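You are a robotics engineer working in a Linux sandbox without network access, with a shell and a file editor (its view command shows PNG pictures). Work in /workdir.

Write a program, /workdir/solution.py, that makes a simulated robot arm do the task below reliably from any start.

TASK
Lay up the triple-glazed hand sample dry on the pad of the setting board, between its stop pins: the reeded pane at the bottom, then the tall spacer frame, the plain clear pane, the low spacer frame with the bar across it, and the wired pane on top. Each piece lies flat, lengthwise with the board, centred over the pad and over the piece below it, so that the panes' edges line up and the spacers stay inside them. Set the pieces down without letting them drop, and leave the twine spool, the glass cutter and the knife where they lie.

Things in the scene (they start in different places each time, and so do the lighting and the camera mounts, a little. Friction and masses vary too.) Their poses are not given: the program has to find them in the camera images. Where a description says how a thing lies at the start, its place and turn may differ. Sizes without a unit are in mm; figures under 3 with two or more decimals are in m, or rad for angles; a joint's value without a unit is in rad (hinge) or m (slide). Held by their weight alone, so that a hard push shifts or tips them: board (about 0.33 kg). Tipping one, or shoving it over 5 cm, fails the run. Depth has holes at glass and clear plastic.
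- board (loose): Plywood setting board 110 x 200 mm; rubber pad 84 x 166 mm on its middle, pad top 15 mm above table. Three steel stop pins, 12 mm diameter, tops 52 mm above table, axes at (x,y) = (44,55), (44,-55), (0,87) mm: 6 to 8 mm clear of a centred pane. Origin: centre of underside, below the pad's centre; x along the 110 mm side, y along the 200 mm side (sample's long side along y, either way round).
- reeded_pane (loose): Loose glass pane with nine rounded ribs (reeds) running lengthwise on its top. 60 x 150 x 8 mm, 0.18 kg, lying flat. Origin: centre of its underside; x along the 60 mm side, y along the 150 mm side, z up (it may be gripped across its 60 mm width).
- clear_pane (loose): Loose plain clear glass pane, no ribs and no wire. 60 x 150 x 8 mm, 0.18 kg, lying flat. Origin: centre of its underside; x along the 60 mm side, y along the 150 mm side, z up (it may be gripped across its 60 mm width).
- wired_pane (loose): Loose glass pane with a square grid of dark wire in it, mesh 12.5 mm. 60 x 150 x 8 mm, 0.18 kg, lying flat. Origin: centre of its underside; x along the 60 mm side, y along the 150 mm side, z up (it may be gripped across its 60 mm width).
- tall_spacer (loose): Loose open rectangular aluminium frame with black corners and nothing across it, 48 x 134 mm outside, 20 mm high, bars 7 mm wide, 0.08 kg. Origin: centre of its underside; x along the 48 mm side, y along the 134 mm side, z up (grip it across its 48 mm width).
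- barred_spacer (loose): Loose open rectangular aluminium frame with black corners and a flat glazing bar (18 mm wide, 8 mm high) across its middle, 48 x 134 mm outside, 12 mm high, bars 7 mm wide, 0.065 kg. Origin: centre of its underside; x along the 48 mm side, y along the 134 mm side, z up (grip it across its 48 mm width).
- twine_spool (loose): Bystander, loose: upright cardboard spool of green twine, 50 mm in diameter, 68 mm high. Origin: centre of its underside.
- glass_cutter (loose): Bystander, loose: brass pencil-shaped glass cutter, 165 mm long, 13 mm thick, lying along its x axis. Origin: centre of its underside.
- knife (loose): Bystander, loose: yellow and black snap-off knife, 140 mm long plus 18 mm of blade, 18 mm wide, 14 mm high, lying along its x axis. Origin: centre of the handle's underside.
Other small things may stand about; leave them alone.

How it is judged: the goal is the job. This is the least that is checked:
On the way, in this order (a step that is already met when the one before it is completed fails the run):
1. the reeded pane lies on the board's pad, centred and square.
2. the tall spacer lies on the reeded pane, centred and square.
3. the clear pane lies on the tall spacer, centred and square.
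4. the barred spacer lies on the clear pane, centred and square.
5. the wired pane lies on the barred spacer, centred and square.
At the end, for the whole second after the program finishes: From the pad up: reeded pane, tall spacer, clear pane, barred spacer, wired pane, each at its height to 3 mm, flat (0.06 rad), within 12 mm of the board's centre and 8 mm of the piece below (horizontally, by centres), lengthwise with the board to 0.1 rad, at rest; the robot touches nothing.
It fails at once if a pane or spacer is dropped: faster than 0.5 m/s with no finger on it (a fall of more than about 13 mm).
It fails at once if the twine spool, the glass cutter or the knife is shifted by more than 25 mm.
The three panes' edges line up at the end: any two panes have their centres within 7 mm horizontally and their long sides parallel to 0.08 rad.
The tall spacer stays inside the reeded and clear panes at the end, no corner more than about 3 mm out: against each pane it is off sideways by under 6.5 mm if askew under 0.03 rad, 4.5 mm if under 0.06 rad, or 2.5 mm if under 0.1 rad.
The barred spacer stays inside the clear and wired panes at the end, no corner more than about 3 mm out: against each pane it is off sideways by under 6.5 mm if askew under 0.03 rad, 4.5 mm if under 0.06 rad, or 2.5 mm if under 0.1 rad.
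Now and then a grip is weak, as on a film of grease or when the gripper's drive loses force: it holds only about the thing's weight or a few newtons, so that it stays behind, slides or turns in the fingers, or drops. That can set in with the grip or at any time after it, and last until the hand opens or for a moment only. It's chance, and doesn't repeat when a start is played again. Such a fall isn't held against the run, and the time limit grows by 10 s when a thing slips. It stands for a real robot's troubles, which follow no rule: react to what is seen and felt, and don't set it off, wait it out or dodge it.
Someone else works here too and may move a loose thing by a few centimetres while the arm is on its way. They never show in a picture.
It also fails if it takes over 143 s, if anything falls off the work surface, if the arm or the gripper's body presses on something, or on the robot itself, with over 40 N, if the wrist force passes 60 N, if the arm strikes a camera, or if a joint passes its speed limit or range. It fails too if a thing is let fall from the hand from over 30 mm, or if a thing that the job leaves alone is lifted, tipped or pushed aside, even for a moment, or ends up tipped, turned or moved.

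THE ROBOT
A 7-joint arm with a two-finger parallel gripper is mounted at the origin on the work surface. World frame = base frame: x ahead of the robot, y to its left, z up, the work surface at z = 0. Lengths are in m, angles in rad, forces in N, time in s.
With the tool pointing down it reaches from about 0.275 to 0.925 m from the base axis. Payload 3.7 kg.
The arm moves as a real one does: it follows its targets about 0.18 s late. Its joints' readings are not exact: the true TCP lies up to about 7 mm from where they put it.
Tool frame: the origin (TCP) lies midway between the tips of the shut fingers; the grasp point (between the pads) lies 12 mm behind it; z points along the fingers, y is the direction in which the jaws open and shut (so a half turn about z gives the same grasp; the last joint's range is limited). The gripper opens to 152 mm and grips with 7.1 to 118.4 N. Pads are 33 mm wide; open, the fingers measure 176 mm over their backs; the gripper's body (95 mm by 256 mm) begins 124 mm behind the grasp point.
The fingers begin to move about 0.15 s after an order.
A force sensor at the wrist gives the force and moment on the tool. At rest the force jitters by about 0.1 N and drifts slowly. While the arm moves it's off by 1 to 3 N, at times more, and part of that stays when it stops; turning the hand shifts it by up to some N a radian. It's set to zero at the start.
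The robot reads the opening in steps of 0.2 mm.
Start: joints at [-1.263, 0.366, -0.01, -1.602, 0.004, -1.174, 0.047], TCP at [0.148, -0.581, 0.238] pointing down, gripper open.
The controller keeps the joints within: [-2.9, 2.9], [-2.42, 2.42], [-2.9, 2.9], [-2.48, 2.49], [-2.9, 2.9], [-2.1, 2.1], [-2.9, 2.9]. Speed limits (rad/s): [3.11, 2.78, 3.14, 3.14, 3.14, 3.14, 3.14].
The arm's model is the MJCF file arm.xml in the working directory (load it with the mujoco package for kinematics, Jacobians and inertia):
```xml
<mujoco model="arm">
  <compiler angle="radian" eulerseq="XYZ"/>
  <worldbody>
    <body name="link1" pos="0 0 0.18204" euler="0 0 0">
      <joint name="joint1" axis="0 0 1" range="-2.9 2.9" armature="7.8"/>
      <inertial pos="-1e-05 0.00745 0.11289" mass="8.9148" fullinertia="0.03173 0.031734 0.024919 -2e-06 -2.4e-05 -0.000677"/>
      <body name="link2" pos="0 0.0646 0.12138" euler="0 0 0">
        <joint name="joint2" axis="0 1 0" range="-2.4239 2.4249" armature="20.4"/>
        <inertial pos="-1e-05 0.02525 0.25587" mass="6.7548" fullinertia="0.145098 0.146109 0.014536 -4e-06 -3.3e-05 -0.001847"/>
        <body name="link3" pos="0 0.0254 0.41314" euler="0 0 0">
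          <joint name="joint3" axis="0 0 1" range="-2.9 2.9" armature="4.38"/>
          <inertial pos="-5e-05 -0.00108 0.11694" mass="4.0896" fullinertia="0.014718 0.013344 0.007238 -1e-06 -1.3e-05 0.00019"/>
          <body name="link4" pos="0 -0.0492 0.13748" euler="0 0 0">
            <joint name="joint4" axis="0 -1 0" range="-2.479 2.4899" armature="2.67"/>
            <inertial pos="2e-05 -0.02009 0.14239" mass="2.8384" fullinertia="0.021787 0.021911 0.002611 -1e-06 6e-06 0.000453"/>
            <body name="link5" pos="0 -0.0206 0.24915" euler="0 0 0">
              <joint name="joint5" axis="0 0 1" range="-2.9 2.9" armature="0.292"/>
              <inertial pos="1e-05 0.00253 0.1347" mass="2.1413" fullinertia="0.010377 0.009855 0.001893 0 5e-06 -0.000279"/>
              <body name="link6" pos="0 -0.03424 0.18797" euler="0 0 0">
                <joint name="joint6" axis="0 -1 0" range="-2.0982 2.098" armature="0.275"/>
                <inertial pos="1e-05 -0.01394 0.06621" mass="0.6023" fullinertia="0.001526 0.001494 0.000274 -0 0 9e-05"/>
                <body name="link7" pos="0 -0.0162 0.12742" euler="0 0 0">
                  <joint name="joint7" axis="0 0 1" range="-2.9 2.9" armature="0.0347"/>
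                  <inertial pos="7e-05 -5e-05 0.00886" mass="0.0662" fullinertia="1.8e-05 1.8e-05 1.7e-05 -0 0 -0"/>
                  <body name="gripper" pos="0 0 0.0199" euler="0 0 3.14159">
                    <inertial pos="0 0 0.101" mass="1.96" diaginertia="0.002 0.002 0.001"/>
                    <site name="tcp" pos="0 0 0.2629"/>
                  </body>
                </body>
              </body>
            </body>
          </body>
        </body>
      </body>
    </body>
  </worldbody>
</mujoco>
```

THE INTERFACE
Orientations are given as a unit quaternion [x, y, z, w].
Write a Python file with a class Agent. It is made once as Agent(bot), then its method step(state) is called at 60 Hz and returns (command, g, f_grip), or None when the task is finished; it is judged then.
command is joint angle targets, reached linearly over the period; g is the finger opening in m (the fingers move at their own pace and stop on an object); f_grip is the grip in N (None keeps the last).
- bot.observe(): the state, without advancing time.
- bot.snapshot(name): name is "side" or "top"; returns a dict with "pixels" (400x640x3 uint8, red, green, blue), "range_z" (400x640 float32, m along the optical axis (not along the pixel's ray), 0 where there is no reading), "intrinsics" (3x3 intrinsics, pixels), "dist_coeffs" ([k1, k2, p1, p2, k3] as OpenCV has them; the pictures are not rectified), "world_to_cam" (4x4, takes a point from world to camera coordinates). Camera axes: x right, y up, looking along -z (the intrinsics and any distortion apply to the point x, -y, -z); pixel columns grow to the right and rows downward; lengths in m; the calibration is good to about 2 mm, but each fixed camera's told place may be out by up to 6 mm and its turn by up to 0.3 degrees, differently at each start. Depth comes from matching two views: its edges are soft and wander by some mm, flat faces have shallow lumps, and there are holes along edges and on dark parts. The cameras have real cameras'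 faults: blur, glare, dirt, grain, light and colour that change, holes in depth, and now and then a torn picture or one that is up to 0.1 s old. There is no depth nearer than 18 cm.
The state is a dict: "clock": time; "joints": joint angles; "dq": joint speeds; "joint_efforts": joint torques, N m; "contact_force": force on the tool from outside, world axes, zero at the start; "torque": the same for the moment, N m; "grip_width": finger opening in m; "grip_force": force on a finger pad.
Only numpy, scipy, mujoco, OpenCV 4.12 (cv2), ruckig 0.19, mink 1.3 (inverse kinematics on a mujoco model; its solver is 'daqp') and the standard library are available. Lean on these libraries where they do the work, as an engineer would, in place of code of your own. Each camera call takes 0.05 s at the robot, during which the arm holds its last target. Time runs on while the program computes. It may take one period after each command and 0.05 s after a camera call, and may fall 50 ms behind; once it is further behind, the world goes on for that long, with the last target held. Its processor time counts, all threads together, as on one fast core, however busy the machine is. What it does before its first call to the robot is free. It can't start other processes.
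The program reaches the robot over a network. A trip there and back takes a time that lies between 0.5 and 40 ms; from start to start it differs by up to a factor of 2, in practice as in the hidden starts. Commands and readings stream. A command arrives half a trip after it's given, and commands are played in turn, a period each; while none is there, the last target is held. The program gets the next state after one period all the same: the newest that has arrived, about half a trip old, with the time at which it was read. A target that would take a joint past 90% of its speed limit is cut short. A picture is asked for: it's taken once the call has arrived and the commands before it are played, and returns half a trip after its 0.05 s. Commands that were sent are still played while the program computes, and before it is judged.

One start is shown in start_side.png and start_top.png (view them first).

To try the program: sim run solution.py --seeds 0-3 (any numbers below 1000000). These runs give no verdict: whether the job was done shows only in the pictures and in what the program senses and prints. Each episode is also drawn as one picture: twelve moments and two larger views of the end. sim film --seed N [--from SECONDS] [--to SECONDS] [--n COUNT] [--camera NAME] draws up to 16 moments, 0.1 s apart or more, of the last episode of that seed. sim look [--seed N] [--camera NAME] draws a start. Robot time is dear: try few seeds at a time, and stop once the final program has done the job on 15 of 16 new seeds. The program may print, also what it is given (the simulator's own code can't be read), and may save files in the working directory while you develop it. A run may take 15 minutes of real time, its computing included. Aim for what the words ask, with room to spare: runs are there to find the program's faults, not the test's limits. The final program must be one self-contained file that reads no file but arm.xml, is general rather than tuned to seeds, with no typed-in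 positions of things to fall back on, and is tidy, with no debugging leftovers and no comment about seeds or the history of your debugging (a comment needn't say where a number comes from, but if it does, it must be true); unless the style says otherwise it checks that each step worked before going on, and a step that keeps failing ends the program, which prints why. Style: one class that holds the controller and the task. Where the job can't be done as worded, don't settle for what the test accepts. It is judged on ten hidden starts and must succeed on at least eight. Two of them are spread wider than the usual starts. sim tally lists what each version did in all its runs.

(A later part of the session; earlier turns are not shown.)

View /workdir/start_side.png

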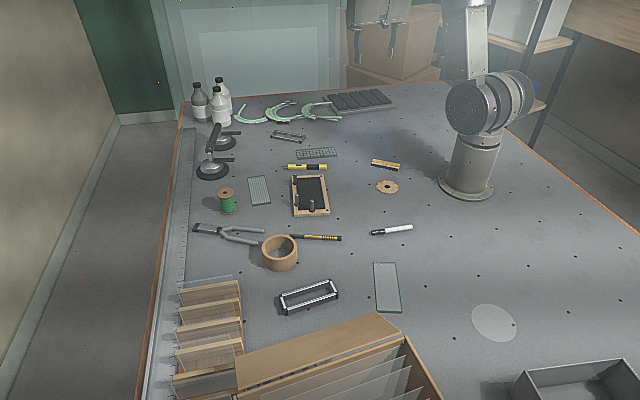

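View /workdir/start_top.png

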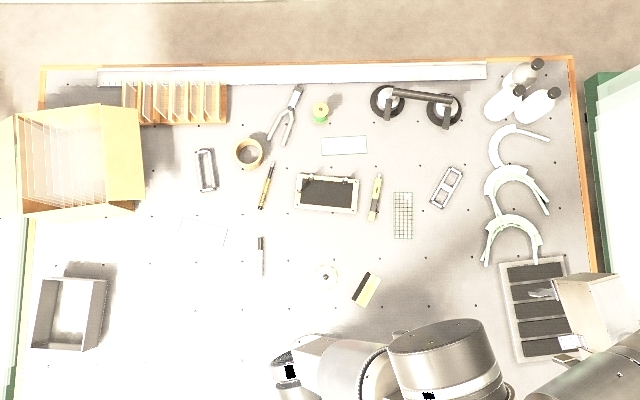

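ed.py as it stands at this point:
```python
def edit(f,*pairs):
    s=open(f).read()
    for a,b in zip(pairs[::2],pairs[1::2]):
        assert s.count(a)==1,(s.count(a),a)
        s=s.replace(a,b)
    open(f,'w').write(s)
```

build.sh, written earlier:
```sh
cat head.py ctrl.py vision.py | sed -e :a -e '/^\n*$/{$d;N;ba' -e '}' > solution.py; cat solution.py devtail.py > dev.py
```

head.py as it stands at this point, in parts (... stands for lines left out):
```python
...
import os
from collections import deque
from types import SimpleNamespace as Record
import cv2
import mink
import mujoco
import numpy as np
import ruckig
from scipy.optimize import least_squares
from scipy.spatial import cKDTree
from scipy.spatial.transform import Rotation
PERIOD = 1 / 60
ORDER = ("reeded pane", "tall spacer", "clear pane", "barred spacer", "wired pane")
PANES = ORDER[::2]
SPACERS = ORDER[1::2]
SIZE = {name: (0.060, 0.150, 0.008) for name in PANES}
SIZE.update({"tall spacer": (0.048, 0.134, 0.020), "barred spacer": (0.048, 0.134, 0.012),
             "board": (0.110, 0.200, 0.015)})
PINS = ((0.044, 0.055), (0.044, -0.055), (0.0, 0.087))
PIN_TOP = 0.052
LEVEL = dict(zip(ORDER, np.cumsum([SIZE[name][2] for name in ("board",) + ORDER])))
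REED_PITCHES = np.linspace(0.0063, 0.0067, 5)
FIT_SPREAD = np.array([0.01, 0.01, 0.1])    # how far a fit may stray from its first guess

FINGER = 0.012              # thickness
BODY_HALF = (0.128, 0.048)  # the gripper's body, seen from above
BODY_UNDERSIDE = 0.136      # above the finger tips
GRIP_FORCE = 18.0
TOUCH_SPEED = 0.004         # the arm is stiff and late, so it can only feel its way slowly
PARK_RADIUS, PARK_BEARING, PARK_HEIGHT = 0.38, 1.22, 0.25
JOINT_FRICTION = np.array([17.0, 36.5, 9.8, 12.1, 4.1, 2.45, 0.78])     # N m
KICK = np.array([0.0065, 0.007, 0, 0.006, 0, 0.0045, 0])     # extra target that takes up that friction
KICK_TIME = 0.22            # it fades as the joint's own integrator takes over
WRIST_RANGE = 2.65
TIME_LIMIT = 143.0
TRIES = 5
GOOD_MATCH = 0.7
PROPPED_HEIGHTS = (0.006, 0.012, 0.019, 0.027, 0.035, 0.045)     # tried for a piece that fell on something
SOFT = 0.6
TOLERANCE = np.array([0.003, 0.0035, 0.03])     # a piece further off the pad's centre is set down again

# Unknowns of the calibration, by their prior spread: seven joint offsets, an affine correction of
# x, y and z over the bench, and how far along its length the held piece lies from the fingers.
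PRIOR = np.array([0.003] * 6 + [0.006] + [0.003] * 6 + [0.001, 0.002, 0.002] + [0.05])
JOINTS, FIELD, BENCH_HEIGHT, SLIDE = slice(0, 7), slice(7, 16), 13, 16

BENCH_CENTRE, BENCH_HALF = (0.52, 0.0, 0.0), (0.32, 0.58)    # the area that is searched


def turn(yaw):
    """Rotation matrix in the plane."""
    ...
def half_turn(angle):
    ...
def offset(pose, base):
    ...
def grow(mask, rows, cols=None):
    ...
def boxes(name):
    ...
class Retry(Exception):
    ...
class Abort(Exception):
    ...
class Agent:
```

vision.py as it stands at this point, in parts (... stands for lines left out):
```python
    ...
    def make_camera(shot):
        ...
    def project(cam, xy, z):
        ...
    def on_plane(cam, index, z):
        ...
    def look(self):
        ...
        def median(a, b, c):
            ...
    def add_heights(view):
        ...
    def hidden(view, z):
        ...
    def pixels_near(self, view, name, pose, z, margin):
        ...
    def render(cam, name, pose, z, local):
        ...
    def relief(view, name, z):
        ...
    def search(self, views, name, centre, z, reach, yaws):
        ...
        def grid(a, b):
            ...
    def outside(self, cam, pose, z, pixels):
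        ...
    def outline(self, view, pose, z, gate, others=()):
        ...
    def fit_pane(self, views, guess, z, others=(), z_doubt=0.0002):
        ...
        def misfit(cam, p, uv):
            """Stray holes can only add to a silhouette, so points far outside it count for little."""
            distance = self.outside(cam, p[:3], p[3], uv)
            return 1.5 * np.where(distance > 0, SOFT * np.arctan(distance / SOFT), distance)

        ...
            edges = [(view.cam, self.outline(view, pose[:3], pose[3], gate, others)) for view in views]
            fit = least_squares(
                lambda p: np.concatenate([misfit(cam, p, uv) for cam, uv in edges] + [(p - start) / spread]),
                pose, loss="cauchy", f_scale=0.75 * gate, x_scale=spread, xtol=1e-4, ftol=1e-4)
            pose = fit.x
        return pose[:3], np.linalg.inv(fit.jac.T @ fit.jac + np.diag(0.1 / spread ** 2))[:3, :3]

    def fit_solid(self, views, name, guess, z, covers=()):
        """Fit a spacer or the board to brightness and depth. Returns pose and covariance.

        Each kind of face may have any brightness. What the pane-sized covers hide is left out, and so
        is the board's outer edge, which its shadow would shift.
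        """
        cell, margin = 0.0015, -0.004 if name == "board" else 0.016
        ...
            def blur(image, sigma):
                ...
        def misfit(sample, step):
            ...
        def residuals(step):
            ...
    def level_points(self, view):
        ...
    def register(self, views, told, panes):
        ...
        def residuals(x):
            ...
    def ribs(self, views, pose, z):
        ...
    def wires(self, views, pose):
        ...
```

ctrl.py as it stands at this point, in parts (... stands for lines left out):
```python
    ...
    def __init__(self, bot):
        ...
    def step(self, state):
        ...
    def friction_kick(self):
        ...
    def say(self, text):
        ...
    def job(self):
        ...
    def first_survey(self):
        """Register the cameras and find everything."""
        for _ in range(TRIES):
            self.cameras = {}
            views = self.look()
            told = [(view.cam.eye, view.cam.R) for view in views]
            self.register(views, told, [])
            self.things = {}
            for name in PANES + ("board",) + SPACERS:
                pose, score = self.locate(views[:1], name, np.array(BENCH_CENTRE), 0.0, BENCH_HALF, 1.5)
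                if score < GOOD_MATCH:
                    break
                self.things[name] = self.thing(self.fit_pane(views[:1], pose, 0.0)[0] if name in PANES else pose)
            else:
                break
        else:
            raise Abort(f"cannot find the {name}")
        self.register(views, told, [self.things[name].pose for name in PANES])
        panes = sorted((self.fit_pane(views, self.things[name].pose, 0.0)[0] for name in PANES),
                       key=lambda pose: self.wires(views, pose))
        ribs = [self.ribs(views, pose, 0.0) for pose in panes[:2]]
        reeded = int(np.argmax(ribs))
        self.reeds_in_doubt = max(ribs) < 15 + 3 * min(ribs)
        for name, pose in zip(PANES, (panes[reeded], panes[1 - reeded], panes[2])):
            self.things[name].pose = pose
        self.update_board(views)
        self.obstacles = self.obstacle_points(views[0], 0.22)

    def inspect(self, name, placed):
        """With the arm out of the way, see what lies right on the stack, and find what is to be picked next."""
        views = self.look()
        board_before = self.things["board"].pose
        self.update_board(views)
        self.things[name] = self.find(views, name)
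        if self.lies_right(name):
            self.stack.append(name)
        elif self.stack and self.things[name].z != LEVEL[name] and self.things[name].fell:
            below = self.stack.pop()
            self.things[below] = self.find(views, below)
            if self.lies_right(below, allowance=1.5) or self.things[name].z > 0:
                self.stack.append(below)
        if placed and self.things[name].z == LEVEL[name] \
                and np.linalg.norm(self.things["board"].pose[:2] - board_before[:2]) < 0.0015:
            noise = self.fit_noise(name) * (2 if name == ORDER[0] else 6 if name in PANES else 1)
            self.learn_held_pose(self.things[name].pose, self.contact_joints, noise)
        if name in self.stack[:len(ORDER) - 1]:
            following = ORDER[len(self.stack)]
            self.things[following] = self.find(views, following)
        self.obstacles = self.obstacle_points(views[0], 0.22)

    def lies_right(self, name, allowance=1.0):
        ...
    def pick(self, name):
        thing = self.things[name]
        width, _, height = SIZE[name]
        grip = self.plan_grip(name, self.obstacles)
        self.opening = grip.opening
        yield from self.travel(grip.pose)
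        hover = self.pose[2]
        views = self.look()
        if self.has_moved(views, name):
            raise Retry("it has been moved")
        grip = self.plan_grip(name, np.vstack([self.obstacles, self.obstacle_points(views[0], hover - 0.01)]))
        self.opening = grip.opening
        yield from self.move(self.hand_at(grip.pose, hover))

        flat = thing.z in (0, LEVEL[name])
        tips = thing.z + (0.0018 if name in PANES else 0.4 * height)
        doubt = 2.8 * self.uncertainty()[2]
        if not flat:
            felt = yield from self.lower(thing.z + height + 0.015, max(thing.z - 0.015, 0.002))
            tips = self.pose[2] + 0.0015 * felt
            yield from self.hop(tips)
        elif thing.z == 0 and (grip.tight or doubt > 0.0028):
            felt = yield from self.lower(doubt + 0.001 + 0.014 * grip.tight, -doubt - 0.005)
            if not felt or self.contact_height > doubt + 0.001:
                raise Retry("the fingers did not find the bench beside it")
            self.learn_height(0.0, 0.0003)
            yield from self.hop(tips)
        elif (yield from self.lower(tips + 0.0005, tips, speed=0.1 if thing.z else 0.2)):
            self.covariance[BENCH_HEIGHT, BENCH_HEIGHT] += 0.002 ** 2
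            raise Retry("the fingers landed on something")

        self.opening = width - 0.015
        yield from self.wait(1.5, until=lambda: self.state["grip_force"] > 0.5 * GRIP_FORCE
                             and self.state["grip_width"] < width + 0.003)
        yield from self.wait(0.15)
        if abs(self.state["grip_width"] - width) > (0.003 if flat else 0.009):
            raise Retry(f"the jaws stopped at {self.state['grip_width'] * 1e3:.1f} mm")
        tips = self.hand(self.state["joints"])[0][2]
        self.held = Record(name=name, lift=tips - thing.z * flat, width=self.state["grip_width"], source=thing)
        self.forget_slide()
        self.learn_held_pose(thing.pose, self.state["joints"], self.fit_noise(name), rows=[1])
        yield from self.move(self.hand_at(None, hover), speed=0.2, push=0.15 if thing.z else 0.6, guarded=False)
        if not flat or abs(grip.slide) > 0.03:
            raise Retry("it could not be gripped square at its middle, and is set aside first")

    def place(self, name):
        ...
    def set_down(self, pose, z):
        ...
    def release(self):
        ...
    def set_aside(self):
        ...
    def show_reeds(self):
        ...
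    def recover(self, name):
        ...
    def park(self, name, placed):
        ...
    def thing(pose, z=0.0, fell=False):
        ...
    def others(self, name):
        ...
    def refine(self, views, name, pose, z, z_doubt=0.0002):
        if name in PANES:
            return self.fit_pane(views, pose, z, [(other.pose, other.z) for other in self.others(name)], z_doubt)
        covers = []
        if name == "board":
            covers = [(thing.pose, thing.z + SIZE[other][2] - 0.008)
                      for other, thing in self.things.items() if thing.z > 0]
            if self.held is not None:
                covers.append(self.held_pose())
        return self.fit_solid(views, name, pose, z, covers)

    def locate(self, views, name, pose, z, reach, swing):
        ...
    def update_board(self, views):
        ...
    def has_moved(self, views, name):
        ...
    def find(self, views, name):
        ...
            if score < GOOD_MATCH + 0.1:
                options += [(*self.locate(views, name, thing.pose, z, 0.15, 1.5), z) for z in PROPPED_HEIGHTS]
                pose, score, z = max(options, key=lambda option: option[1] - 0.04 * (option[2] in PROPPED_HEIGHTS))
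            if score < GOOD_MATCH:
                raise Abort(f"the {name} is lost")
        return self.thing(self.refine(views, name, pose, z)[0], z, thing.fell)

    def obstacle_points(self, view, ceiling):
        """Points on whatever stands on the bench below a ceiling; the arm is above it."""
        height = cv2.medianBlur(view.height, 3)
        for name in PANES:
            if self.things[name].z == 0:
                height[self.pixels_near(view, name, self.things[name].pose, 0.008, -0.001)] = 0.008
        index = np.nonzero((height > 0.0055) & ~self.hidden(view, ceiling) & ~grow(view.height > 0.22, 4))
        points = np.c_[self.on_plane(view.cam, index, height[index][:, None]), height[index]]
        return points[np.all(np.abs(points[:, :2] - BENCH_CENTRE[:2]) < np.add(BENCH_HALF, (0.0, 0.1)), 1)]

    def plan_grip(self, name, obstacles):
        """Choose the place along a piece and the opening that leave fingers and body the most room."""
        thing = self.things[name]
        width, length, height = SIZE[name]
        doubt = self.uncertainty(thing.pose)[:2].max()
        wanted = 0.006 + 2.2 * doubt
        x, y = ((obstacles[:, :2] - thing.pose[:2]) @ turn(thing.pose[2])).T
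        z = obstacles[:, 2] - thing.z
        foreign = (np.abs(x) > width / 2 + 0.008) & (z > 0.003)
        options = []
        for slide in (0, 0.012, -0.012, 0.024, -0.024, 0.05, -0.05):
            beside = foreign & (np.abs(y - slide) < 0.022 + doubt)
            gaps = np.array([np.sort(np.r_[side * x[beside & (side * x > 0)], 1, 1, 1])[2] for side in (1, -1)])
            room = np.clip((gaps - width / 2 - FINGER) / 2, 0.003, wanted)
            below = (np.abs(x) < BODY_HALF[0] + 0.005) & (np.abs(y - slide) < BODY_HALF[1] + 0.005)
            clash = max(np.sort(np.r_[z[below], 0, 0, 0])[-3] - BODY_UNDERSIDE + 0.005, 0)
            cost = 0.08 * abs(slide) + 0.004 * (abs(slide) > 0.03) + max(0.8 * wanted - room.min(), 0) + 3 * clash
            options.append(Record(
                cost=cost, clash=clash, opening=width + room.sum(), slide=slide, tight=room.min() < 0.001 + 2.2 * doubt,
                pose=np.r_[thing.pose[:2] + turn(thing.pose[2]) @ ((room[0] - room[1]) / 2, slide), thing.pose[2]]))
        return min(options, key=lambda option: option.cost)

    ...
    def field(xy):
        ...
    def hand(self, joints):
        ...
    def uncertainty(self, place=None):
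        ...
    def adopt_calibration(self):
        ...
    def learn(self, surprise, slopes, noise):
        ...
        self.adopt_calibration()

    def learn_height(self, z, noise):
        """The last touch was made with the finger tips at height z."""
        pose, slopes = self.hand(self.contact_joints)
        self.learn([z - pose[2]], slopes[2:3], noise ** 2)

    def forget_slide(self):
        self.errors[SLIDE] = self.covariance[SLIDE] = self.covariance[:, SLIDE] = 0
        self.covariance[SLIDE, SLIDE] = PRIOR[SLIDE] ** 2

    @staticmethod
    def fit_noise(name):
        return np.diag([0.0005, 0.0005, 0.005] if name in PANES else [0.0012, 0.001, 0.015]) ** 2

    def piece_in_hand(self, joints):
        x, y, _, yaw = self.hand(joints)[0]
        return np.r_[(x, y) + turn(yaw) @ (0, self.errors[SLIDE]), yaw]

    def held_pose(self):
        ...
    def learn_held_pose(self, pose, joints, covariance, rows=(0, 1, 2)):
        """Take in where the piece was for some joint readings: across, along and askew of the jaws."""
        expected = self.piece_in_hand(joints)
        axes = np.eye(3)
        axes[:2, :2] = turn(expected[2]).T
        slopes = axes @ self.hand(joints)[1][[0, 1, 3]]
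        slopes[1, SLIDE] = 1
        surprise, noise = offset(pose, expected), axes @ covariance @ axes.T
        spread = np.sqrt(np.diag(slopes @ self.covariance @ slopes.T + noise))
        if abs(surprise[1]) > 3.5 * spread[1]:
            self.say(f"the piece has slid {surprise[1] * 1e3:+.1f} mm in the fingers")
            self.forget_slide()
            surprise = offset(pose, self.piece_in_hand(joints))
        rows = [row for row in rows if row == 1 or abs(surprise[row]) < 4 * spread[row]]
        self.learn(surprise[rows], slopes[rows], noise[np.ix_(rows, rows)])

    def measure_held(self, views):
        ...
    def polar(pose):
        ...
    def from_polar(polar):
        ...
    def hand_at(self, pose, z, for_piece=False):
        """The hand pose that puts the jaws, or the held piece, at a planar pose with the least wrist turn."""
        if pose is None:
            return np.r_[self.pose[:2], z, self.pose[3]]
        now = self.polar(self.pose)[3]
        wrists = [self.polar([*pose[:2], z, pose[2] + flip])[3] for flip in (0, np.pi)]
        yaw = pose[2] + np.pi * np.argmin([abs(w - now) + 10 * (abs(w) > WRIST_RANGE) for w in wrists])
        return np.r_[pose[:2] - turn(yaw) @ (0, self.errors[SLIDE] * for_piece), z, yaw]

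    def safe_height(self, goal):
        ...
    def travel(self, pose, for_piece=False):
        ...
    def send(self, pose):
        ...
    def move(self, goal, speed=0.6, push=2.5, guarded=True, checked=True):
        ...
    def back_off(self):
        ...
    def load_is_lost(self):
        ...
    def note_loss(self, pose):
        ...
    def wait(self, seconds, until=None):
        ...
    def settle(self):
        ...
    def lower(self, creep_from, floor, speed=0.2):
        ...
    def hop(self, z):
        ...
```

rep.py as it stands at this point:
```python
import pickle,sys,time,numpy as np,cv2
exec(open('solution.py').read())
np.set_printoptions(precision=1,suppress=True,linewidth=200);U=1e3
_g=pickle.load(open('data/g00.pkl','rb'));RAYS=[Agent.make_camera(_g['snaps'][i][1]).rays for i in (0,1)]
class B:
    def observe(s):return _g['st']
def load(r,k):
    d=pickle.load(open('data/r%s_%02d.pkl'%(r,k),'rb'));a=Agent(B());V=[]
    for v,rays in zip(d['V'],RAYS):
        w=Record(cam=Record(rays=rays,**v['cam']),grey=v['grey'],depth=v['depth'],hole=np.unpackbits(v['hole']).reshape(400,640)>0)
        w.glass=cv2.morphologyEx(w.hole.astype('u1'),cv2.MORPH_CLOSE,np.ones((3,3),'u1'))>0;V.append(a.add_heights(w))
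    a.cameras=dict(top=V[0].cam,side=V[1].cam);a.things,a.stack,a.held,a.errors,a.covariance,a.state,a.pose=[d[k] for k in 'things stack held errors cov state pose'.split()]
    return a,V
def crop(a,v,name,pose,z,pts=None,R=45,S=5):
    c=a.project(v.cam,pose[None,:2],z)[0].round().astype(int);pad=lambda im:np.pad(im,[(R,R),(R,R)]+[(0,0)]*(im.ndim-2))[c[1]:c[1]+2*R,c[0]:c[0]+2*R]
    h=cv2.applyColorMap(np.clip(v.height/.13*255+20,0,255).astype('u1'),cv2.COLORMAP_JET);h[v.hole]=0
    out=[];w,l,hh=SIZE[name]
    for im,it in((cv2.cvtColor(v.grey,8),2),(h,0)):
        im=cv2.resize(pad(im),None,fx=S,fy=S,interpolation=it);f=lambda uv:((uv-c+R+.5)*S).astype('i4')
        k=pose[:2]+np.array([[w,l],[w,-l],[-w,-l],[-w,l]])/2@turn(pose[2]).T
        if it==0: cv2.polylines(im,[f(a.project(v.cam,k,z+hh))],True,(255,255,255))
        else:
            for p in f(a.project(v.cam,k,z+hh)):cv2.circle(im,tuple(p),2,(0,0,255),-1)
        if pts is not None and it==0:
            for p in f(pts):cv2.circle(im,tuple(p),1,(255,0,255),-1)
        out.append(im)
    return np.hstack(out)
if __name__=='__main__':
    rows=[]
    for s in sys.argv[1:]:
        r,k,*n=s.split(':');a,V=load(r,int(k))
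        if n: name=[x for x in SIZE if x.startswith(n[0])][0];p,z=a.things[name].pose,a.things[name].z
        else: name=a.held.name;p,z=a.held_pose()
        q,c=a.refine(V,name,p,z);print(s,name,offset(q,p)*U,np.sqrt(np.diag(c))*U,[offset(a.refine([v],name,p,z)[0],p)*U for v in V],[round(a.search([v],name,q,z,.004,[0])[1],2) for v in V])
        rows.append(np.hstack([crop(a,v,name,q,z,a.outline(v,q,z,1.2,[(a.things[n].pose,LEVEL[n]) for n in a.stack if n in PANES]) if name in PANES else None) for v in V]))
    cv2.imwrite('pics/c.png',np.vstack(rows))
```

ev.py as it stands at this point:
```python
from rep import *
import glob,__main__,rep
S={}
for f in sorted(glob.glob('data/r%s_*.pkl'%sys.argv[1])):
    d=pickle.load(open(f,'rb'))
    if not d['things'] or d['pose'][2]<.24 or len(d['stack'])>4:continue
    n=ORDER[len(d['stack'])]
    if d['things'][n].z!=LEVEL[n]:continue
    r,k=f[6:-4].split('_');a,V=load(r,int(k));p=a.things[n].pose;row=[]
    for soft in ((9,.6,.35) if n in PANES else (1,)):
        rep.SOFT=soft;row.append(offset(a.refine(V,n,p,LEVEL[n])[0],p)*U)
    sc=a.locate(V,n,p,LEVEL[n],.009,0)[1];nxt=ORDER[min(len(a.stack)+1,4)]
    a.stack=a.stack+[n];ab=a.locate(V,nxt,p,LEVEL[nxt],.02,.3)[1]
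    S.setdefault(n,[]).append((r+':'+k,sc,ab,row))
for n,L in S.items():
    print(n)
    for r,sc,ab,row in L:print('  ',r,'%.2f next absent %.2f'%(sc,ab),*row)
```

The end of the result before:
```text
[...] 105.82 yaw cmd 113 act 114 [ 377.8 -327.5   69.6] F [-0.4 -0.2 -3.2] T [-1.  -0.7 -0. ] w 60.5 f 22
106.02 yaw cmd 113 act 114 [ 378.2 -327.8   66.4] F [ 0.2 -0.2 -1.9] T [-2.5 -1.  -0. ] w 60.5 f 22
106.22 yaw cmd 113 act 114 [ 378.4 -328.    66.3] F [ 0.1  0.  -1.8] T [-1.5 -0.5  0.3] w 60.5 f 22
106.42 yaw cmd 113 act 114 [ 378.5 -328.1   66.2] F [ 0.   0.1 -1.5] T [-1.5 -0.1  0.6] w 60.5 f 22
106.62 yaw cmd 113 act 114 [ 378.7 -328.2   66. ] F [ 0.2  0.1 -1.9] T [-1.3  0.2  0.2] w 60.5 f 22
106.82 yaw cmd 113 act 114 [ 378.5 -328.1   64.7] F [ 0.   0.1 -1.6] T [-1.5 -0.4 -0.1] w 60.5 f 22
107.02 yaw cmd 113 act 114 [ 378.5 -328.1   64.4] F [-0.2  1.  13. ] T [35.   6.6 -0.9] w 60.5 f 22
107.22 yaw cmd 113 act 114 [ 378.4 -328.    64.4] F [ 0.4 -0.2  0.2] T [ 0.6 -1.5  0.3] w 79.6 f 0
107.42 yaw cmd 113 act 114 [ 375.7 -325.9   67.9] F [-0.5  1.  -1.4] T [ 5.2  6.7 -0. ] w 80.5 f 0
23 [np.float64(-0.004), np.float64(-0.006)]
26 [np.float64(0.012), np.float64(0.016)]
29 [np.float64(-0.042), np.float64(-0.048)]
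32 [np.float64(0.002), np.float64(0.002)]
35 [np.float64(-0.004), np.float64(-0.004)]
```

```bash
cd /workdir; python - <<'E'
import sys;sys.argv=['']
from rep import *
for r in (2,3,4,7,8,9):
    a,V=load(r,1 if r in(4,7) else 2);p=a.things['wired pane'].pose;s=''
    for zz in (.004,.006):
      for v in V:
        idx=a.pixels_near(v,PANES[0],p,.004,-.004);ok=~v.hole[idx]&(v.height[idx]<.02);Q=(a.on_plane(v.cam,idx,zz)[ok]-p[:2])@turn(p[2])
        c=np.exp(2j*np.pi*Q/.0125).mean(0);s+=' | %s %s'%((abs(c)*100).round(),np.angle(c)/2/np.pi*12.5)
    print(r,s)
ims=[]
for r,k,n in ((3,7,'tall spacer'),(3,8,'tall spacer'),(5,17,'wired pane'),(5,18,'wired pane'),(7,7,'tall spacer'),(7,8,'tall spacer'),(9,14,'barred spacer'),(9,15,'barred spacer')):
    a,V=load(r,k);O=a.obstacle_points(V[0],.22 if a.pose[2]>.2 else a.pose[2]-.01);p=a.things[n].pose;Q=(O[:,:2]-p[:2])@turn(p[2])
    im=np.zeros((450,450,3),'u1');w,l,h=SIZE[n];cv2.rectangle(im,(int(225-w*1000),int(225-l*1000)),(int(225+w*1000),int(225+l*1000)),(255,255,255))
    for q,z in zip(Q,O[:,2]):cv2.circle(im,(int(225+q[0]*2000),int(225+q[1]*2000)),2,(0,255,0) if z<.007 else (0,255,255) if z<.03 else (0,0,255),-1)
    ims.append(im)
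cv2.imwrite('pics/c.png',np.vstack([np.hstack(ims[:4]),np.hstack(ims[4:])]))
E
```

View /workdir/pics/c.png

```text
2  | [46. 45.] [ 0.3 -1. ] | [50. 29.] [-4.4 -2.6] | [46. 45.] [ 0.3 -0.5] | [50. 29.] [-1.7 -1.2]
3  | [45. 44.] [ 0.3 -0.7] | [47. 42.] [-1.6  2.1] | [45. 44.] [ 0.2 -0.1] | [46. 42.] [-0.6  0.8]
4  | [nan nan] [nan nan] | [65. 21.] [-4.   0.8] | [nan nan] [nan nan] | [65. 21.] [-1.7  0.5]
7  | [nan nan] [nan nan] | [37. 51.] [0.3 2.4] | [nan nan] [nan nan] | [37. 51.] [0.2 0.7]
8  | [44. 37.] [-0.7 -0.7] | [42. 50.] [-0.3  2.3] | [44. 37.] [-0.5 -0. ] | [42. 50.] [-0.2  0.9]
9  | [62. 27.] [1.1 0.2] | [53. 36.] [-1.6  2.1] | [62. 27.] [0.4 0.3] | [53. 36.] [-0.5  1. ]
<stdin>:8: RuntimeWarning: Mean of empty slice.
numpy/_core/_methods.py:136: RuntimeWarning: invalid value encountered in divide
  ret = um.true_divide(
```

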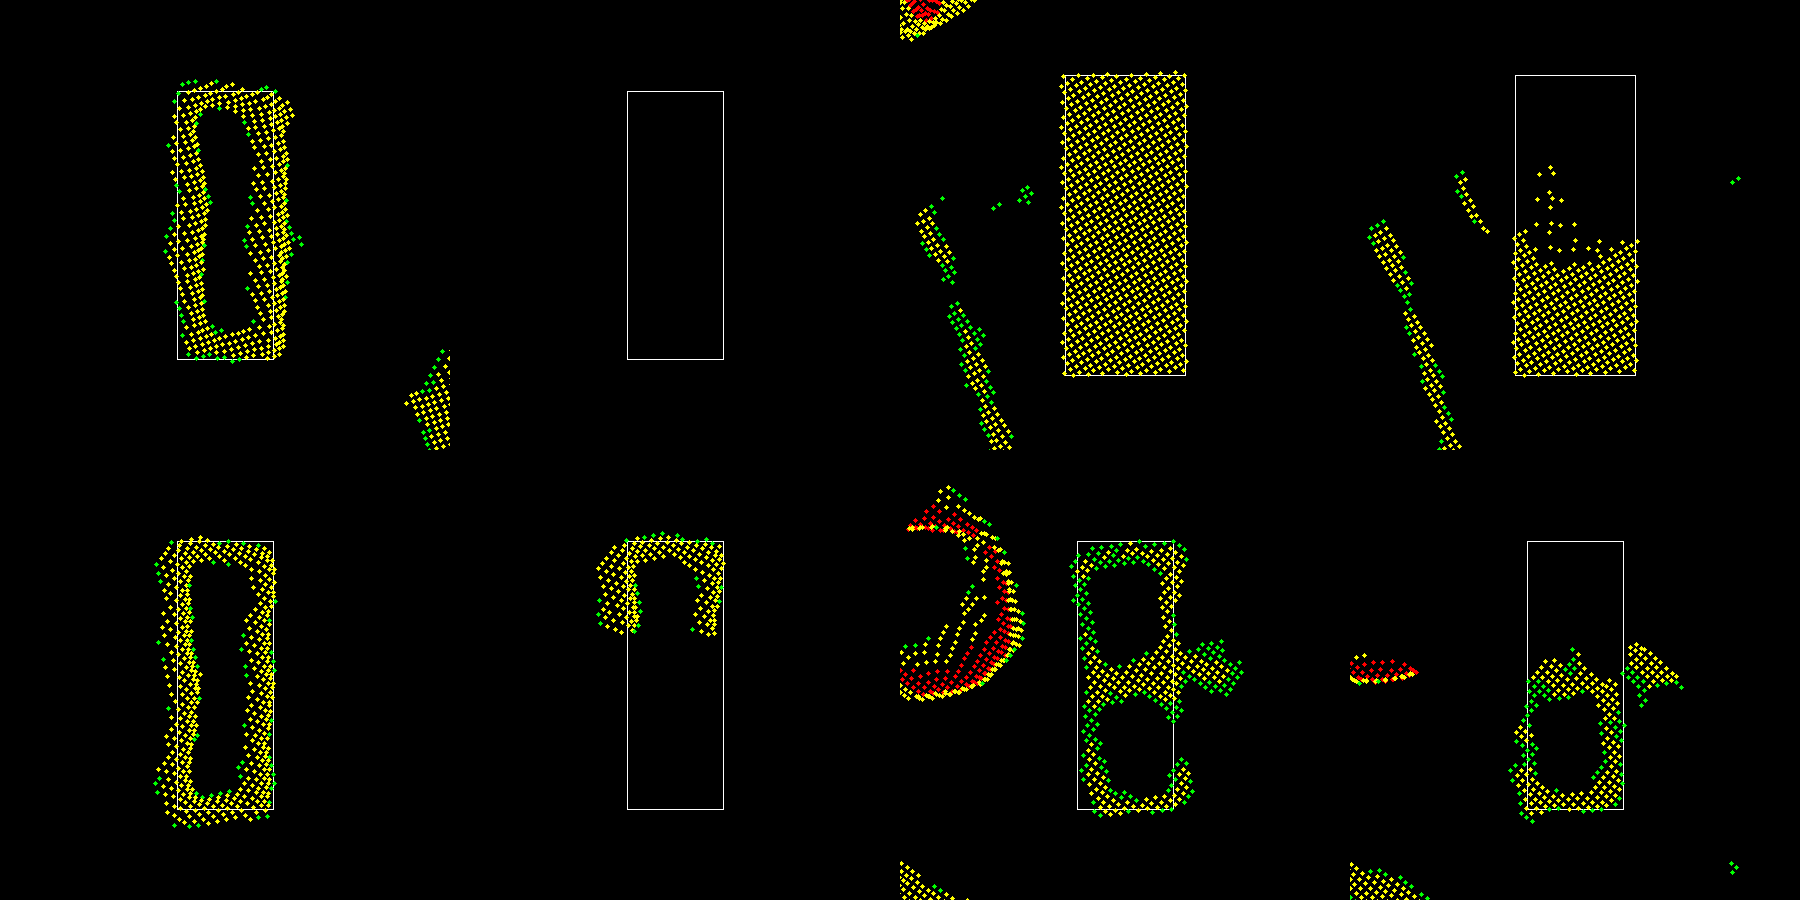

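```bash
cd /workdir; cat > e4.py <<'E'
from ed import edit
edit('head.py','SOFT = 0.6\n','','''and how far along its length the held piece lies from the fingers.''','''and how the held piece lies in the jaws: how far along, how far askew.''','+ [0.05])','+ [0.05, 0.01])',
'JOINTS, FIELD, BENCH_HEIGHT, SLIDE = slice(0, 7), slice(7, 16), 13, 16','JOINTS, FIELD, BENCH_HEIGHT, SLIDE, TWIST = slice(0, 7), slice(7, 16), 13, 16, 17',
'FIT_SPREAD =','MESH, MESH_HEIGHT = 0.0125, 0.007           # one wire runs along each centre line of the wired pane\nFIT_SPREAD =')
edit('vision.py','SOFT * np.arctan(distance / SOFT)','0.45 * np.arctan(distance / 0.45)',
'''    def fit_solid(''','''    def fit_mesh(self, views, pose, z):
        """Fit the wired pane by its wires, which show in depth and fray its silhouette on the stack."""
        wires = []
        for view in views:
            index = self.pixels_near(view, PANES[2], pose, z + MESH_HEIGHT, -0.005)
            wires.append(self.on_plane(view.cam, index, z + MESH_HEIGHT)[~view.hole[index]] - pose[:2])
        wires = np.vstack(wires)
        yaws = pose[2] + np.linspace(-0.08, 0.08, 81)
        waves = np.array([np.exp(2j * np.pi * wires @ turn(yaw) / MESH).sum(0) for yaw in yaws])
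        best = np.argmax(np.abs(waves).sum(1))
        if np.abs(waves[best]).min() < 0.15 * len(wires) + 5:
            return pose
        return np.r_[pose[:2] + turn(yaws[best]) @ np.angle(waves[best]) * MESH / (2 * np.pi), yaws[best]]

    def fit_solid(''')
edit('ctrl.py','''            return self.fit_pane(views, pose, z, [(other.pose, other.z) for other in self.others(name)], z_doubt)
''','''            others = [(other.pose, other.z) for other in self.others(name)]
            pose, covariance = self.fit_pane(views, pose, z, others, z_doubt)
            return self.fit_mesh(views, pose, z) if name == PANES[2] and z == LEVEL[name] else pose, covariance
''',
'''    def obstacle_points(self, view, ceiling):
        """Points on whatever stands on the bench below a ceiling; the arm is above it."""
''','''    def obstacle_points(self, views, ceiling):
        """Points seen from above that lie below a ceiling, unless the side camera sees through them."""
        view, side = views
''','''        return points[np.all(np.abs(points[:, :2] - BENCH_CENTRE[:2]) < np.add(BENCH_HALF, (0.0, 0.1)), 1)]
''','''        points = points[np.all(np.abs(points[:, :2] - BENCH_CENTRE[:2]) < np.add(BENCH_HALF, (0.0, 0.1)), 1)]
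        solid = grow(side.glass | (cv2.medianBlur(side.height, 3) > 0.0045), 1)
        pixels = np.round(self.project(side.cam, points[:, :2], points[:, 2])[:, ::-1]).astype(int)
        return points[solid[tuple(np.clip(pixels, 0, np.subtract(solid.shape, 1)).T)]]
''',
'''self.obstacle_points(views[0], hover - 0.01)''','''self.obstacle_points(views, hover - 0.01)''',
'''(np.abs(x) > width / 2 + 0.008)''','''(np.abs(x) > width / 2 + (0.007 if name in PANES else 0.012))''',
'''0.08 * abs(slide) + 0.004 * (abs(slide) > 0.03)''','''4 * slide ** 2''',
'''    def forget_slide(self):
        self.errors[SLIDE] = self.covariance[SLIDE] = self.covariance[:, SLIDE] = 0
        self.covariance[SLIDE, SLIDE] = PRIOR[SLIDE] ** 2
''','''    def forget(self, unknown, spread):
        self.errors[unknown] = self.covariance[unknown] = self.covariance[:, unknown] = 0
        self.covariance[unknown, unknown] = spread ** 2
''','''        self.forget_slide()
        self.learn_held_pose(thing''','''        self.forget(SLIDE, PRIOR[SLIDE])
        self.forget(TWIST, PRIOR[TWIST] + 0.6 * abs(grip.slide) + 60 * max(self.held.width - width, 0))
        self.learn_held_pose(thing''','''            self.forget_slide()
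''','''            self.forget(SLIDE, PRIOR[SLIDE])
''','''(0, self.errors[SLIDE]), yaw]''','''(0, self.errors[SLIDE]), yaw + self.errors[TWIST]]''',
'''        slopes[1, SLIDE] = 1
''','''        slopes[0, TWIST], slopes[1, SLIDE], slopes[2, TWIST] = -self.errors[SLIDE], 1, 1
''',
'''        x, y, _, yaw = self.hand(joints)[0]
        return np.r_[(x, y) + turn(yaw) @ (0, self.errors[SLIDE]), yaw + self.errors[TWIST]]''','''        x, y, _, yaw = self.hand(joints)[0] + (0, 0, 0, self.errors[TWIST])
        return np.r_[(x, y) + turn(yaw) @ (0, self.errors[SLIDE]), yaw]''',
'''        return np.r_[pose[:2] - turn(yaw) @ (0, self.errors[SLIDE] * for_piece), z, yaw]''','''        slide, twist = self.errors[[SLIDE, TWIST]] * for_piece
        return np.r_[pose[:2] - turn(yaw) @ (0, slide), z, yaw - twist]''',
'(2 if name == ORDER[0] else 6 if name in PANES else 1)','(6 if name == "clear pane" else 2 if name in PANES else 1)')
s=open('ctrl.py').read().replace('obstacle_points(views[0], 0.22)','obstacle_points(views, 0.22)');open('ctrl.py','w').write(s)
edit('rep.py',"    return a,V","    if len(a.errors)<len(PRIOR):a.errors=np.r_[a.errors,0];a.covariance=np.pad(a.covariance,(0,1))\n    return a,V")
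E
python e4.py; sh build.sh; sed -i 's/((9,.6,.35) if n in PANES else (1,))/(1,)/' ev.py; python ev.py '[34589]' | sed -n '/wired/,$p'; sim run dev.py --seeds 5,6,8,10,11,12 | cut -c1-200
```

```text
wired pane
   3:19 0.87 next absent 0.87 [ -0.5 -15.    0.5]
   3:22 0.89 next absent 0.88 [ -1.3 -20.1 -12.8]
   3:25 0.81 next absent 0.81 [-0.6 -1.5  2.8]
   3:28 0.78 next absent 0.78 [ -0.1   1.6 -32.4]
   4:17 0.75 next absent 0.75 [ 0.1  0.  -5.7]
   5:21 0.82 next absent 0.82 [ 0.8  0.3 -6.1]
   8:23 0.87 next absent 0.87 [-1.3 -0.6 -3.3]
   8:26 0.87 next absent 0.87 [-0.5  0.8 14.3]
   8:29 0.86 next absent 0.84 [ -0.3   1.3 -41.4]
   8:32 0.86 next absent 0.86 [-0.7 -0.6  2.2]
   8:35 0.87 next absent 0.87 [ 0.2 -0.5 -4.7]
   9:24 0.79 next absent 0.79 [-0.1 -0.1  2.8]
seed 5: ran (70.94 s, 1.08 s of it while the program computed)
  peaks (forces smoothed over 0.04 s; joint_speed as a share of its limit): {'wrist_N': 18.21, 'joint_speed': 0.69}
  printed:
    rec 6737
       2.9 s    grip reeded pane at [  538.6  -277.2 -1303.4] off [0. 0.] open 90 clash 0 tight 0
       7.8 s     L1 learn [4.6] sd [2.3]
       9.5 s     L1 learn [-0.9] sd [50.2]
      10.7 s     L2 learn [ 1.2  0.2 -5.5] sd [ 4.2  1.1 19.3]
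      12.5 s     L3 learn [-0.3 -0.5  0.7] sd [ 2.4  1.5 15.7]
      14.5 s     L4 learn [0.  1.8 0.4] sd [ 3.2  3.9 16. ]
      17.0 s     L4 learn [-0.1] sd [0.8]
      19.4 s  reeded pane lies +0.6 mm across, +1.2 mm along, +0.001 rad askew
      19.4 s     L5 learn [-0.6 -0.6 -1.1] sd [1.  1.3 9.7]
      21.5 s    grip tall spacer at [ 444.1  349.2 1388.2] off [0. 0.] open 69 clash 0 tight 0
      24.6 s     L6 learn [0.8] sd [1.2]
      26.4 s     L6 learn [0.1] sd [50.]
      31.0 s     L7 learn [0.] sd [0.7]
      33.0 s  tall spacer lies +0.2 mm across, +2.8 mm along, +0.000 rad askew
      33.0 s     L8 learn [ 0.1 -2.  -1. ] sd [ 1.3  2.6 19. ]
      35.6 s    grip clear pane at [  588.8    11.4 -1237. ] off [0. 0.] open 77 clash 0 tight 0
      38.0 s     L9 learn [-0.3] sd [50.]
      39.2 s     L10 learn [-0.1 -0.4 -3.6] sd [ 1.4  0.9 14.6]
      46.2 s  clear pane lies +0.5 mm across, +1.4 mm along, -0.000 rad askew
      46.2 s     L12 learn [0.5 0.9 0.6] sd [ 1.3  1.5 14.2]
      48.2 s    grip barred spacer at [  372.   -408.4 -1307.7] off [0. 0.] open 65 clash 0 tight 0
      50.5 s     L13 learn [-0.2] sd [50.]
      54.8 s     L14 learn [0.1] sd [0.7]
      56.9 s  barred spacer lies -0.2 mm across, -1.0 mm along, +0.003 rad askew
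      56.9 s     L15 learn [-0.  -0.7  2.4] sd [ 1.3  2.  18.8]
      59.4 s    grip wired pane at [ 652.   248.2 -570.4] off [0. 0.] open 77 clash 0 tight 0
      61.8 s     L16 learn [-0.2] sd [50.]
      62.9 s     L17 learn [-0.7 -0.1  2.6] sd [ 1.2  0.8 12.8]
      67.2 s     L18 learn [0.] sd [0.7]
      69.1 s  wired pane lies +0.2 mm across, +0.4 mm along, -0.002 rad askew
      69.1 s     L19 learn [ 0.1  0.6 -2. ] sd [0.8 1.4 9. ]
      69.1 s  the sample is laid up
    errors [-0.4 -5.2 -1.   2.2 -0.3 -0.4  0.7  0.7 -1.4 -0.4 -0.4 -0.4 -0.3  0.8  0.   0.2  0.1  0.9]
seed 6: ran (68.62 s, 0.97 s of it while the program computed)
  peaks (forces smoothed over 0.04 s; joint_speed as a share of its limit): {'wrist_N': 13.9, 'joint_speed': 0.7}
  printed:
    rec 1156
       3.3 s    grip reeded pane at [ 496.7   64.7 1213.2] off [0. 0.] open 89 clash 0 tight 0
       7.7 s     L1 learn [4.] sd [2.]
       9.5 s     L1 learn [-2.5] sd [50.1]
      10.6 s     L2 learn [-3.  -0.2 -4. ] sd [ 4.   0.8 15.8]
      13.0 s     L3 learn [-1.4 -1.1  2.9] sd [ 3.3  2.6 17.2]
      15.1 s     L4 learn [-0.1  1.7 14.8] sd [ 3.   2.8 17.7]
      17.2 s     L4 learn [-2.9] sd [1.1]
      19.0 s  reeded pane lies +0.5 mm across, +0.9 mm along, -0.000 rad askew
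      19.0 s     L5 learn [-0.6 -0.8 -0.8] sd [1.  1.  9.4]
      21.2 s    grip tall spacer at [ 564.8 -413.8 -598.5] off [0. 0.] open 65 clash 0 tight 0
      23.5 s     L6 learn [0.6] sd [50.]
      27.8 s     L7 learn [-0.3] sd [0.8]
      29.5 s  tall spacer lies -0.2 mm across, -1.5 mm along, +0.002 rad askew
      29.5 s     L8 learn [-0.3  1.6  7.2] sd [ 1.3  1.7 19. ]
      31.8 s    grip clear pane at [  408.9  -112.  -1087.1] off [0. 0.] open 75 clash 0 tight 0
      34.1 s     L9 learn [0.1] sd [50.]
      35.3 s     L10 learn [ 0.9 -1.4  2. ] sd [ 1.3  1.3 16.6]
      39.9 s     L11 learn [1.6] sd [0.7]
      41.5 s  clear pane lies -0.2 mm across, -0.8 mm along, +0.004 rad askew
      41.5 s     L12 learn [0.1 0.8 2.4] sd [ 1.3  1.5 14.8]
      44.4 s    grip barred spacer at [ 439.9  269.  1220.9] off [0. 0.] open 65 clash 0 tight 0
      46.7 s     L13 learn [0.1] sd [50.]
      53.5 s  barred spacer lies +0.1 mm across, -0.5 mm along, -0.005 rad askew
      53.5 s     L15 learn [-0.3  0.4 -3.3] sd [ 1.3  1.8 18.8]
      56.5 s    grip wired pane at [ 575.6  264.3 -143. ] off [0. 0.] open 76 clash 0 tight 0
      58.8 s     L16 learn [0.2] sd [50.]
      59.9 s     L17 learn [ 1.   0.1 -1.6] sd [ 1.1  0.8 13. ]
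      66.8 s  wired pane lies -0.3 mm across, -0.8 mm along, +0.001 rad askew
      66.8 s     L19 learn [0.1 0.6 0.4] sd [0.8 1.4 9.2]
      66.8 s  the sample is laid up
    errors [ 1.  -4.4  0.4  2.8 -0.7  0.2 -0.1 -0.8  0.8  0.8  2.3  0.6 -0.8  0.7  1.1  3.5  0.4 -0.8]
seed 8: ran (87.98 s, 1.22 s of it while the program computed)
  peaks (forces smoothed over 0.04 s; joint_speed as a share of its limit): {'wrist_N': 36.22, 'joint_speed': 0.69}; upsets: ['reeded_pane was moved 16 mm at 2.5 s']
  printed:
    rec 3302
       3.4 s  reeded pane: it has been moved
       7.7 s    grip reeded pane at [ 496.1   13.8 1322.8] off [0. 0.] open 89 clash 0 tight 0
      12.2 s     L3 learn [4.] sd [1.9]
      13.9 s     L3 learn [-2.6] sd [50.1]
      15.1 s     L4 learn [  5.3  -0.2 -14.2] sd [ 4.1  0.9 15.6]
      17.4 s     L5 learn [ 1.7 -0.1  0.2] sd [ 3.1  2.2 16.4]
      19.6 s     L6 learn [ 1.6 -0.7 10.3] sd [ 2.8  3.5 13.1]
      22.4 s     L6 learn [0.1] sd [1.]
      24.3 s  reeded pane lies +0.5 mm across, -0.4 mm along, -0.004 rad askew
      24.3 s     L7 learn [ 0.5 -0.1 -3.2] sd [0.9 1.  9. ]
      27.0 s    grip tall spacer at [  660.8   -45.7 -1385.5] off [0. 0.] open 65 clash 0 tight 0
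      29.4 s     L8 learn [-0.2] sd [50.]
      35.1 s  tall spacer lies -0.2 mm across, -0.5 mm along, +0.009 rad askew
      35.1 s     L10 learn [-0.3  0.6  8.6] sd [ 1.3  2.  19. ]
      37.4 s    grip clear pane at [  552.4  -439.7 -1237.8] off [0. 0.] open 76 clash 0 tight 0
      39.8 s     L11 learn [0.3] sd [50.]
      41.0 s     L12 learn [-1.2  0.8  6.7] sd [ 1.9  1.3 21.2]
      45.2 s     L13 learn [-0.2] sd [0.8]
      48.0 s  clear pane lies +0.8 mm across, -0.1 mm along, -0.016 rad askew
      48.0 s     L14 learn [ -1.1   0.1 -14.6] sd [ 1.3  1.6 15.6]
      50.2 s    grip barred spacer at [498.3 439.6 860.6] off [  0. -50.] open 68 clash 30 tight 0
      53.0 s     L15 learn [-50.3] sd [50.]
      54.2 s  barred spacer: it could not be gripped square at its middle, and is set aside first
      58.3 s     L15 learn [-0.2] sd [0.8]
      62.8 s    grip barred spacer at [  441.    320.5 -2279.1] off [0. 0.] open 67 clash 0 tight 0
      65.2 s     L17 learn [-0.3] sd [50.]
      73.3 s  barred spacer lies -0.4 mm across, -1.2 mm along, +0.007 rad askew
      73.3 s     L19 learn [-0.3  1.4  6.6] sd [ 1.3  2.3 18.8]
      75.6 s    grip wired pane at [ 606.8  347.8 -362. ] off [0. 0.] open 78 clash 0 tight 0
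      78.3 s     L20 learn [0.] sd [50.]
      79.8 s     L21 learn [-0.  -0.4 -1.3] sd [ 1.2  0.8 12.8]
      84.5 s     L22 learn [-0.1] sd [0.7]
      86.1 s  wired pane lies -0.1 mm across, +1.4 mm along, -0.001 rad askew
      86.1 s     L23 learn [ 0.1 -1.4  1.3] sd [0.8 1.7 9. ]
      86.1 s  the sample is laid up
    errors [-1.4 -4.8 -1.6  2.7 -1.1  0.4  1.8  0.4 -0.4 -0.7 -2.9 -0.1  1.3  0.7  0.1  0.  -1.2 -0.4]
seed 10: ran (87.15 s, 1.37 s of it while the program computed)
  peaks (forces smoothed over 0.04 s; joint_speed as a share of its limit): {'wrist_N': 8.21, 'joint_speed': 0.69}
  printed:
    rec 2583
       3.9 s    grip reeded pane at [ 564.5  286.8 -174.4] off [1.5 0. ] open 88 clash 0 tight 0
       9.0 s     L1 learn [4.8] sd [2.4]
      10.8 s     L1 learn [-1.7] sd [50.2]
      11.5 s  reeded pane: it slipped out of the fingers
      13.0 s    find L2 reeded pane z 0.000 [(0.0, 0.96), (0.015, 0.01)]
      15.4 s    grip reeded pane at [ 568.5  285.9 -174.8] off [ 0.4 -0. ] open 90 clash 0 tight 0
      17.9 s     L3 learn [0.4] sd [50.2]
      19.1 s     L4 learn [ 2.  -0.2 -1.9] sd [ 3.9  0.8 14.2]
      21.9 s     L5 learn [ 0.   0.5 -6.7] sd [ 4.3  3.9 19.9]
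      24.0 s     L6 learn [ 0.  -1.1  6.6] sd [ 3.1  3.8 21.8]
      27.4 s     L6 learn [0.7] sd [1.6]
      29.3 s  reeded pane lies -0.4 mm across, -0.2 mm along, -0.001 rad askew
      29.3 s     L7 learn [-0.2 -0.8 -0.3] sd [1.  1.1 8.9]
      32.6 s    grip tall spacer at [481.  387.  100.4] off [0. 0.] open 65 clash 0 tight 0
      35.0 s     L8 learn [0.4] sd [50.]
      40.8 s     L9 learn [0.2] sd [0.8]
      42.7 s  tall spacer lies -0.5 mm across, -1.5 mm along, +0.001 rad askew
      42.7 s     L10 learn [-0.1  1.2  1.5] sd [ 1.3  2.3 19. ]
      44.7 s    grip clear pane at [ 366.5 -264.2 -547.4] off [0. 0.] open 76 clash 0 tight 0
      47.1 s     L11 learn [0.2] sd [50.]
      47.9 s  clear pane: it slipped out of the fingers
      49.1 s    find L12 clear pane z 0.000 [(0.0, 0.97), (0.043, 0.09)]
      49.1 s  tall spacer lies -0.3 mm across, -1.5 mm along, -0.002 rad askew
      51.3 s    grip clear pane at [ 362.5 -261.7 -550.8] off [0. 0.] open 76 clash 0 tight 0
      53.7 s     L13 learn [0.2] sd [50.]
      54.9 s     L14 learn [-1.6  0.3 11.1] sd [ 1.3  1.  20.6]
      59.2 s     L15 learn [0.4] sd [0.7]
      61.0 s  clear pane lies -0.9 mm across, +0.1 mm along, -0.005 rad askew
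      61.0 s     L16 learn [ 0.6 -0.4 -3.4] sd [ 1.3  1.4 15.2]
      63.7 s    grip barred spacer at [584.7  76.8 482.5] off [0. 0.] open 62 clash 0 tight 0
      66.1 s     L17 learn [0.4] sd [50.]
      71.0 s     L18 learn [0.1] sd [0.7]
      72.8 s  barred spacer lies -1.2 mm across, -0.6 mm along, -0.008 rad askew
      72.8 s     L19 learn [ 0.7  0.3 -4.7] sd [ 1.3  1.6 18.7]
      75.2 s    grip wired pane at [ 432.8   -9.  -912.1] off [0. 0.] open 74 clash 0 tight 0
      77.6 s     L20 learn [0.3] sd [50.]
      78.8 s     L21 learn [-0.2 -0.   0.6] sd [ 0.8  0.9 13.8]
      83.6 s     L22 learn [0.4] sd [0.7]
      85.3 s  wired pane lies -0.3 mm across, -0.6 mm along, -0.002 rad askew
      85.3 s     L23 learn [ 0.1  0.2 -2.6] sd [0.8 1.1 9.5]
      85.3 s  the sample is laid up
    errors [-0.3 -4.7 -0.3  3.6 -0.9  0.3  0.9  0.8 -1.1  0.8 -0.3  0.9 -1.1  0.9  0.  -0.3  0.4 -0.6]
seed 11: ran (69.29 s, 1.11 s of it while the program computed)
  peaks (forces smoothed over 0.04 s; joint_speed as a share of its limit): {'wrist_N': 17.44, 'joint_speed': 0.7}
  printed:
    rec 8914
       2.9 s    grip reeded pane at [ 327.4 -307.5 -902.9] off [0. 0.] open 90 clash 0 tight 0
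       7.3 s     L1 learn [3.4] sd [2.]
       9.0 s     L1 learn [0.1] sd [50.2]
      10.2 s     L2 learn [ 4.  -0.   7.5] sd [ 4.1  0.9 17.1]
      12.5 s     L3 learn [-0.   0.1 -6.6] sd [ 3.7  3.1 12.8]
      14.6 s     L4 learn [-0.1  0.2 -2.6] sd [ 1.9  2.3 10.5]
      17.4 s     L4 learn [0.4] sd [0.9]
      19.6 s  reeded pane lies +0.1 mm across, -0.4 mm along, +0.010 rad askew
      19.6 s     L5 learn [-0.2 -0.1  1.2] sd [0.9 1.  8.7]
      21.9 s    grip tall spacer at [  554.6   275.2 -1528.2] off [ 0. 12.] open 65 clash 0 tight 0
      24.6 s     L6 learn [-11.9] sd [50.]
      29.3 s     L7 learn [-0.5] sd [0.8]
      31.4 s  tall spacer lies -0.0 mm across, -0.3 mm along, -0.001 rad askew
      31.4 s     L8 learn [ 0.1  0.3 -1.8] sd [ 1.3  1.8 23.6]
      33.6 s    grip clear pane at [ 338.   404.8 1553.9] off [0. 0.] open 78 clash 0 tight 0
      36.0 s     L9 learn [-0.4] sd [50.]
      37.2 s     L10 learn [ 0.8 -0.7  0.3] sd [ 1.6  0.8 13.3]
      41.4 s     L11 learn [-0.2] sd [0.7]
      43.4 s  clear pane lies +0.2 mm across, -0.8 mm along, +0.004 rad askew
      43.4 s     L12 learn [-0.2  0.2  2.8] sd [ 1.3  1.8 13.6]
      46.1 s    grip barred spacer at [ 600.1  -45.  1498.1] off [0. 0.] open 63 clash 0 tight 0
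      48.5 s     L13 learn [-0.] sd [50.]
      52.9 s     L14 learn [-0.2] sd [0.7]
      55.0 s  barred spacer lies -0.7 mm across, +0.5 mm along, -0.001 rad askew
      55.0 s     L15 learn [-0.4 -0.3 -0.7] sd [ 1.2  1.7 18.8]
      57.3 s    grip wired pane at [  517.6  -453.4 -1525.1] off [0. 0.] open 76 clash 0 tight 0
      59.7 s     L16 learn [-0.3] sd [50.]
      60.8 s     L17 learn [ 2.3  0.5 -6.2] sd [ 2.   1.1 21.8]
      65.4 s     L18 learn [0.1] sd [0.7]
      67.4 s    find L19 wired pane z 0.063 [(0.063, 0.73)]
      67.4 s  wired pane lies +0.3 mm across, -0.6 mm along, +0.004 rad askew
      67.4 s     L19 learn [-0.1 -0.   3.7] sd [ 0.8  1.3 11.9]
      67.4 s  the sample is laid up
    errors [-0.2 -3.7 -0.5  2.3  0.1  0.7 -0.3  2.  -0.1 -0.6 -1.8  0.1  0.5  0.8 -0.6 -0.9 -0.2  0.5]
seed 12: ran (52.98 s, 1.04 s of it while the program computed)
  peaks (forces smoothed over 0.04 s; joint_speed as a share of its limit): {'wrist_N': 16.24, 'joint_speed': 0.69}
  printed:
    rec 1492
       3.5 s    grip reeded pane at [  558.7   116.1 -1113.1] off [0. 0.] open 90 clash 0 tight 0
       8.2 s     L1 learn [4.5] sd [2.2]
       9.9 s     L1 learn [-2.3] sd [50.2]
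      11.1 s     L2 learn [-2.1 -0.2  3.9] sd [ 4.   0.8 14.7]
      13.3 s     L3 learn [ 0.1 -0.6  0.8] sd [ 2.7  2.1 16.6]
      15.6 s     L4 learn [ 1.1 -0.9 -6.9] sd [ 3.8  3.5 18.6]
      18.3 s     L4 learn [-0.] sd [1.]
      20.9 s  reeded pane lies +0.2 mm across, +0.2 mm along, -0.003 rad askew
      20.9 s     L5 learn [ 0.1  0.3 -2.9] sd [1.  1.  9.1]
      22.9 s    grip tall spacer at [  354.    319.4 -1384.6] off [0. 0.] open 66 clash 0 tight 0
      25.2 s     L6 learn [0.1] sd [50.]
      30.2 s     L7 learn [0.3] sd [0.8]
      32.8 s  tall spacer lies -0.4 mm across, +1.9 mm along, +0.006 rad askew
      32.8 s     L8 learn [-0.3  1.8  5. ] sd [ 1.3  2.4 19. ]
      35.0 s  clear pane: it has been moved
      38.7 s  clear pane: it has been moved
      42.4 s  clear pane: it has been moved
      46.0 s  clear pane: it has been moved
      49.6 s  clear pane: it has been moved
      51.2 s  giving up: the clear pane does not lie right after 5 tries
    errors [ 0.5 -4.9 -0.   2.5 -0.3  0.1 -0.4  0.6 -0.6  0.5  1.9 -0.1  0.2  0.9  0.   0.2  1.3  1.5]
seed 5 drawn, picture: /workdir/pics/film_31_5.png
seed 6 drawn, picture: /workdir/pics/film_31_6.png
seed 8 drawn, picture: /workdir/pics/film_31_8.png
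seed 10 drawn, picture: /workdir/pics/film_31_10.png
seed 11 drawn, picture: /workdir/pics/film_31_11.png
seed 12 drawn, picture: /workdir/pics/film_31_12.png
6 run
```

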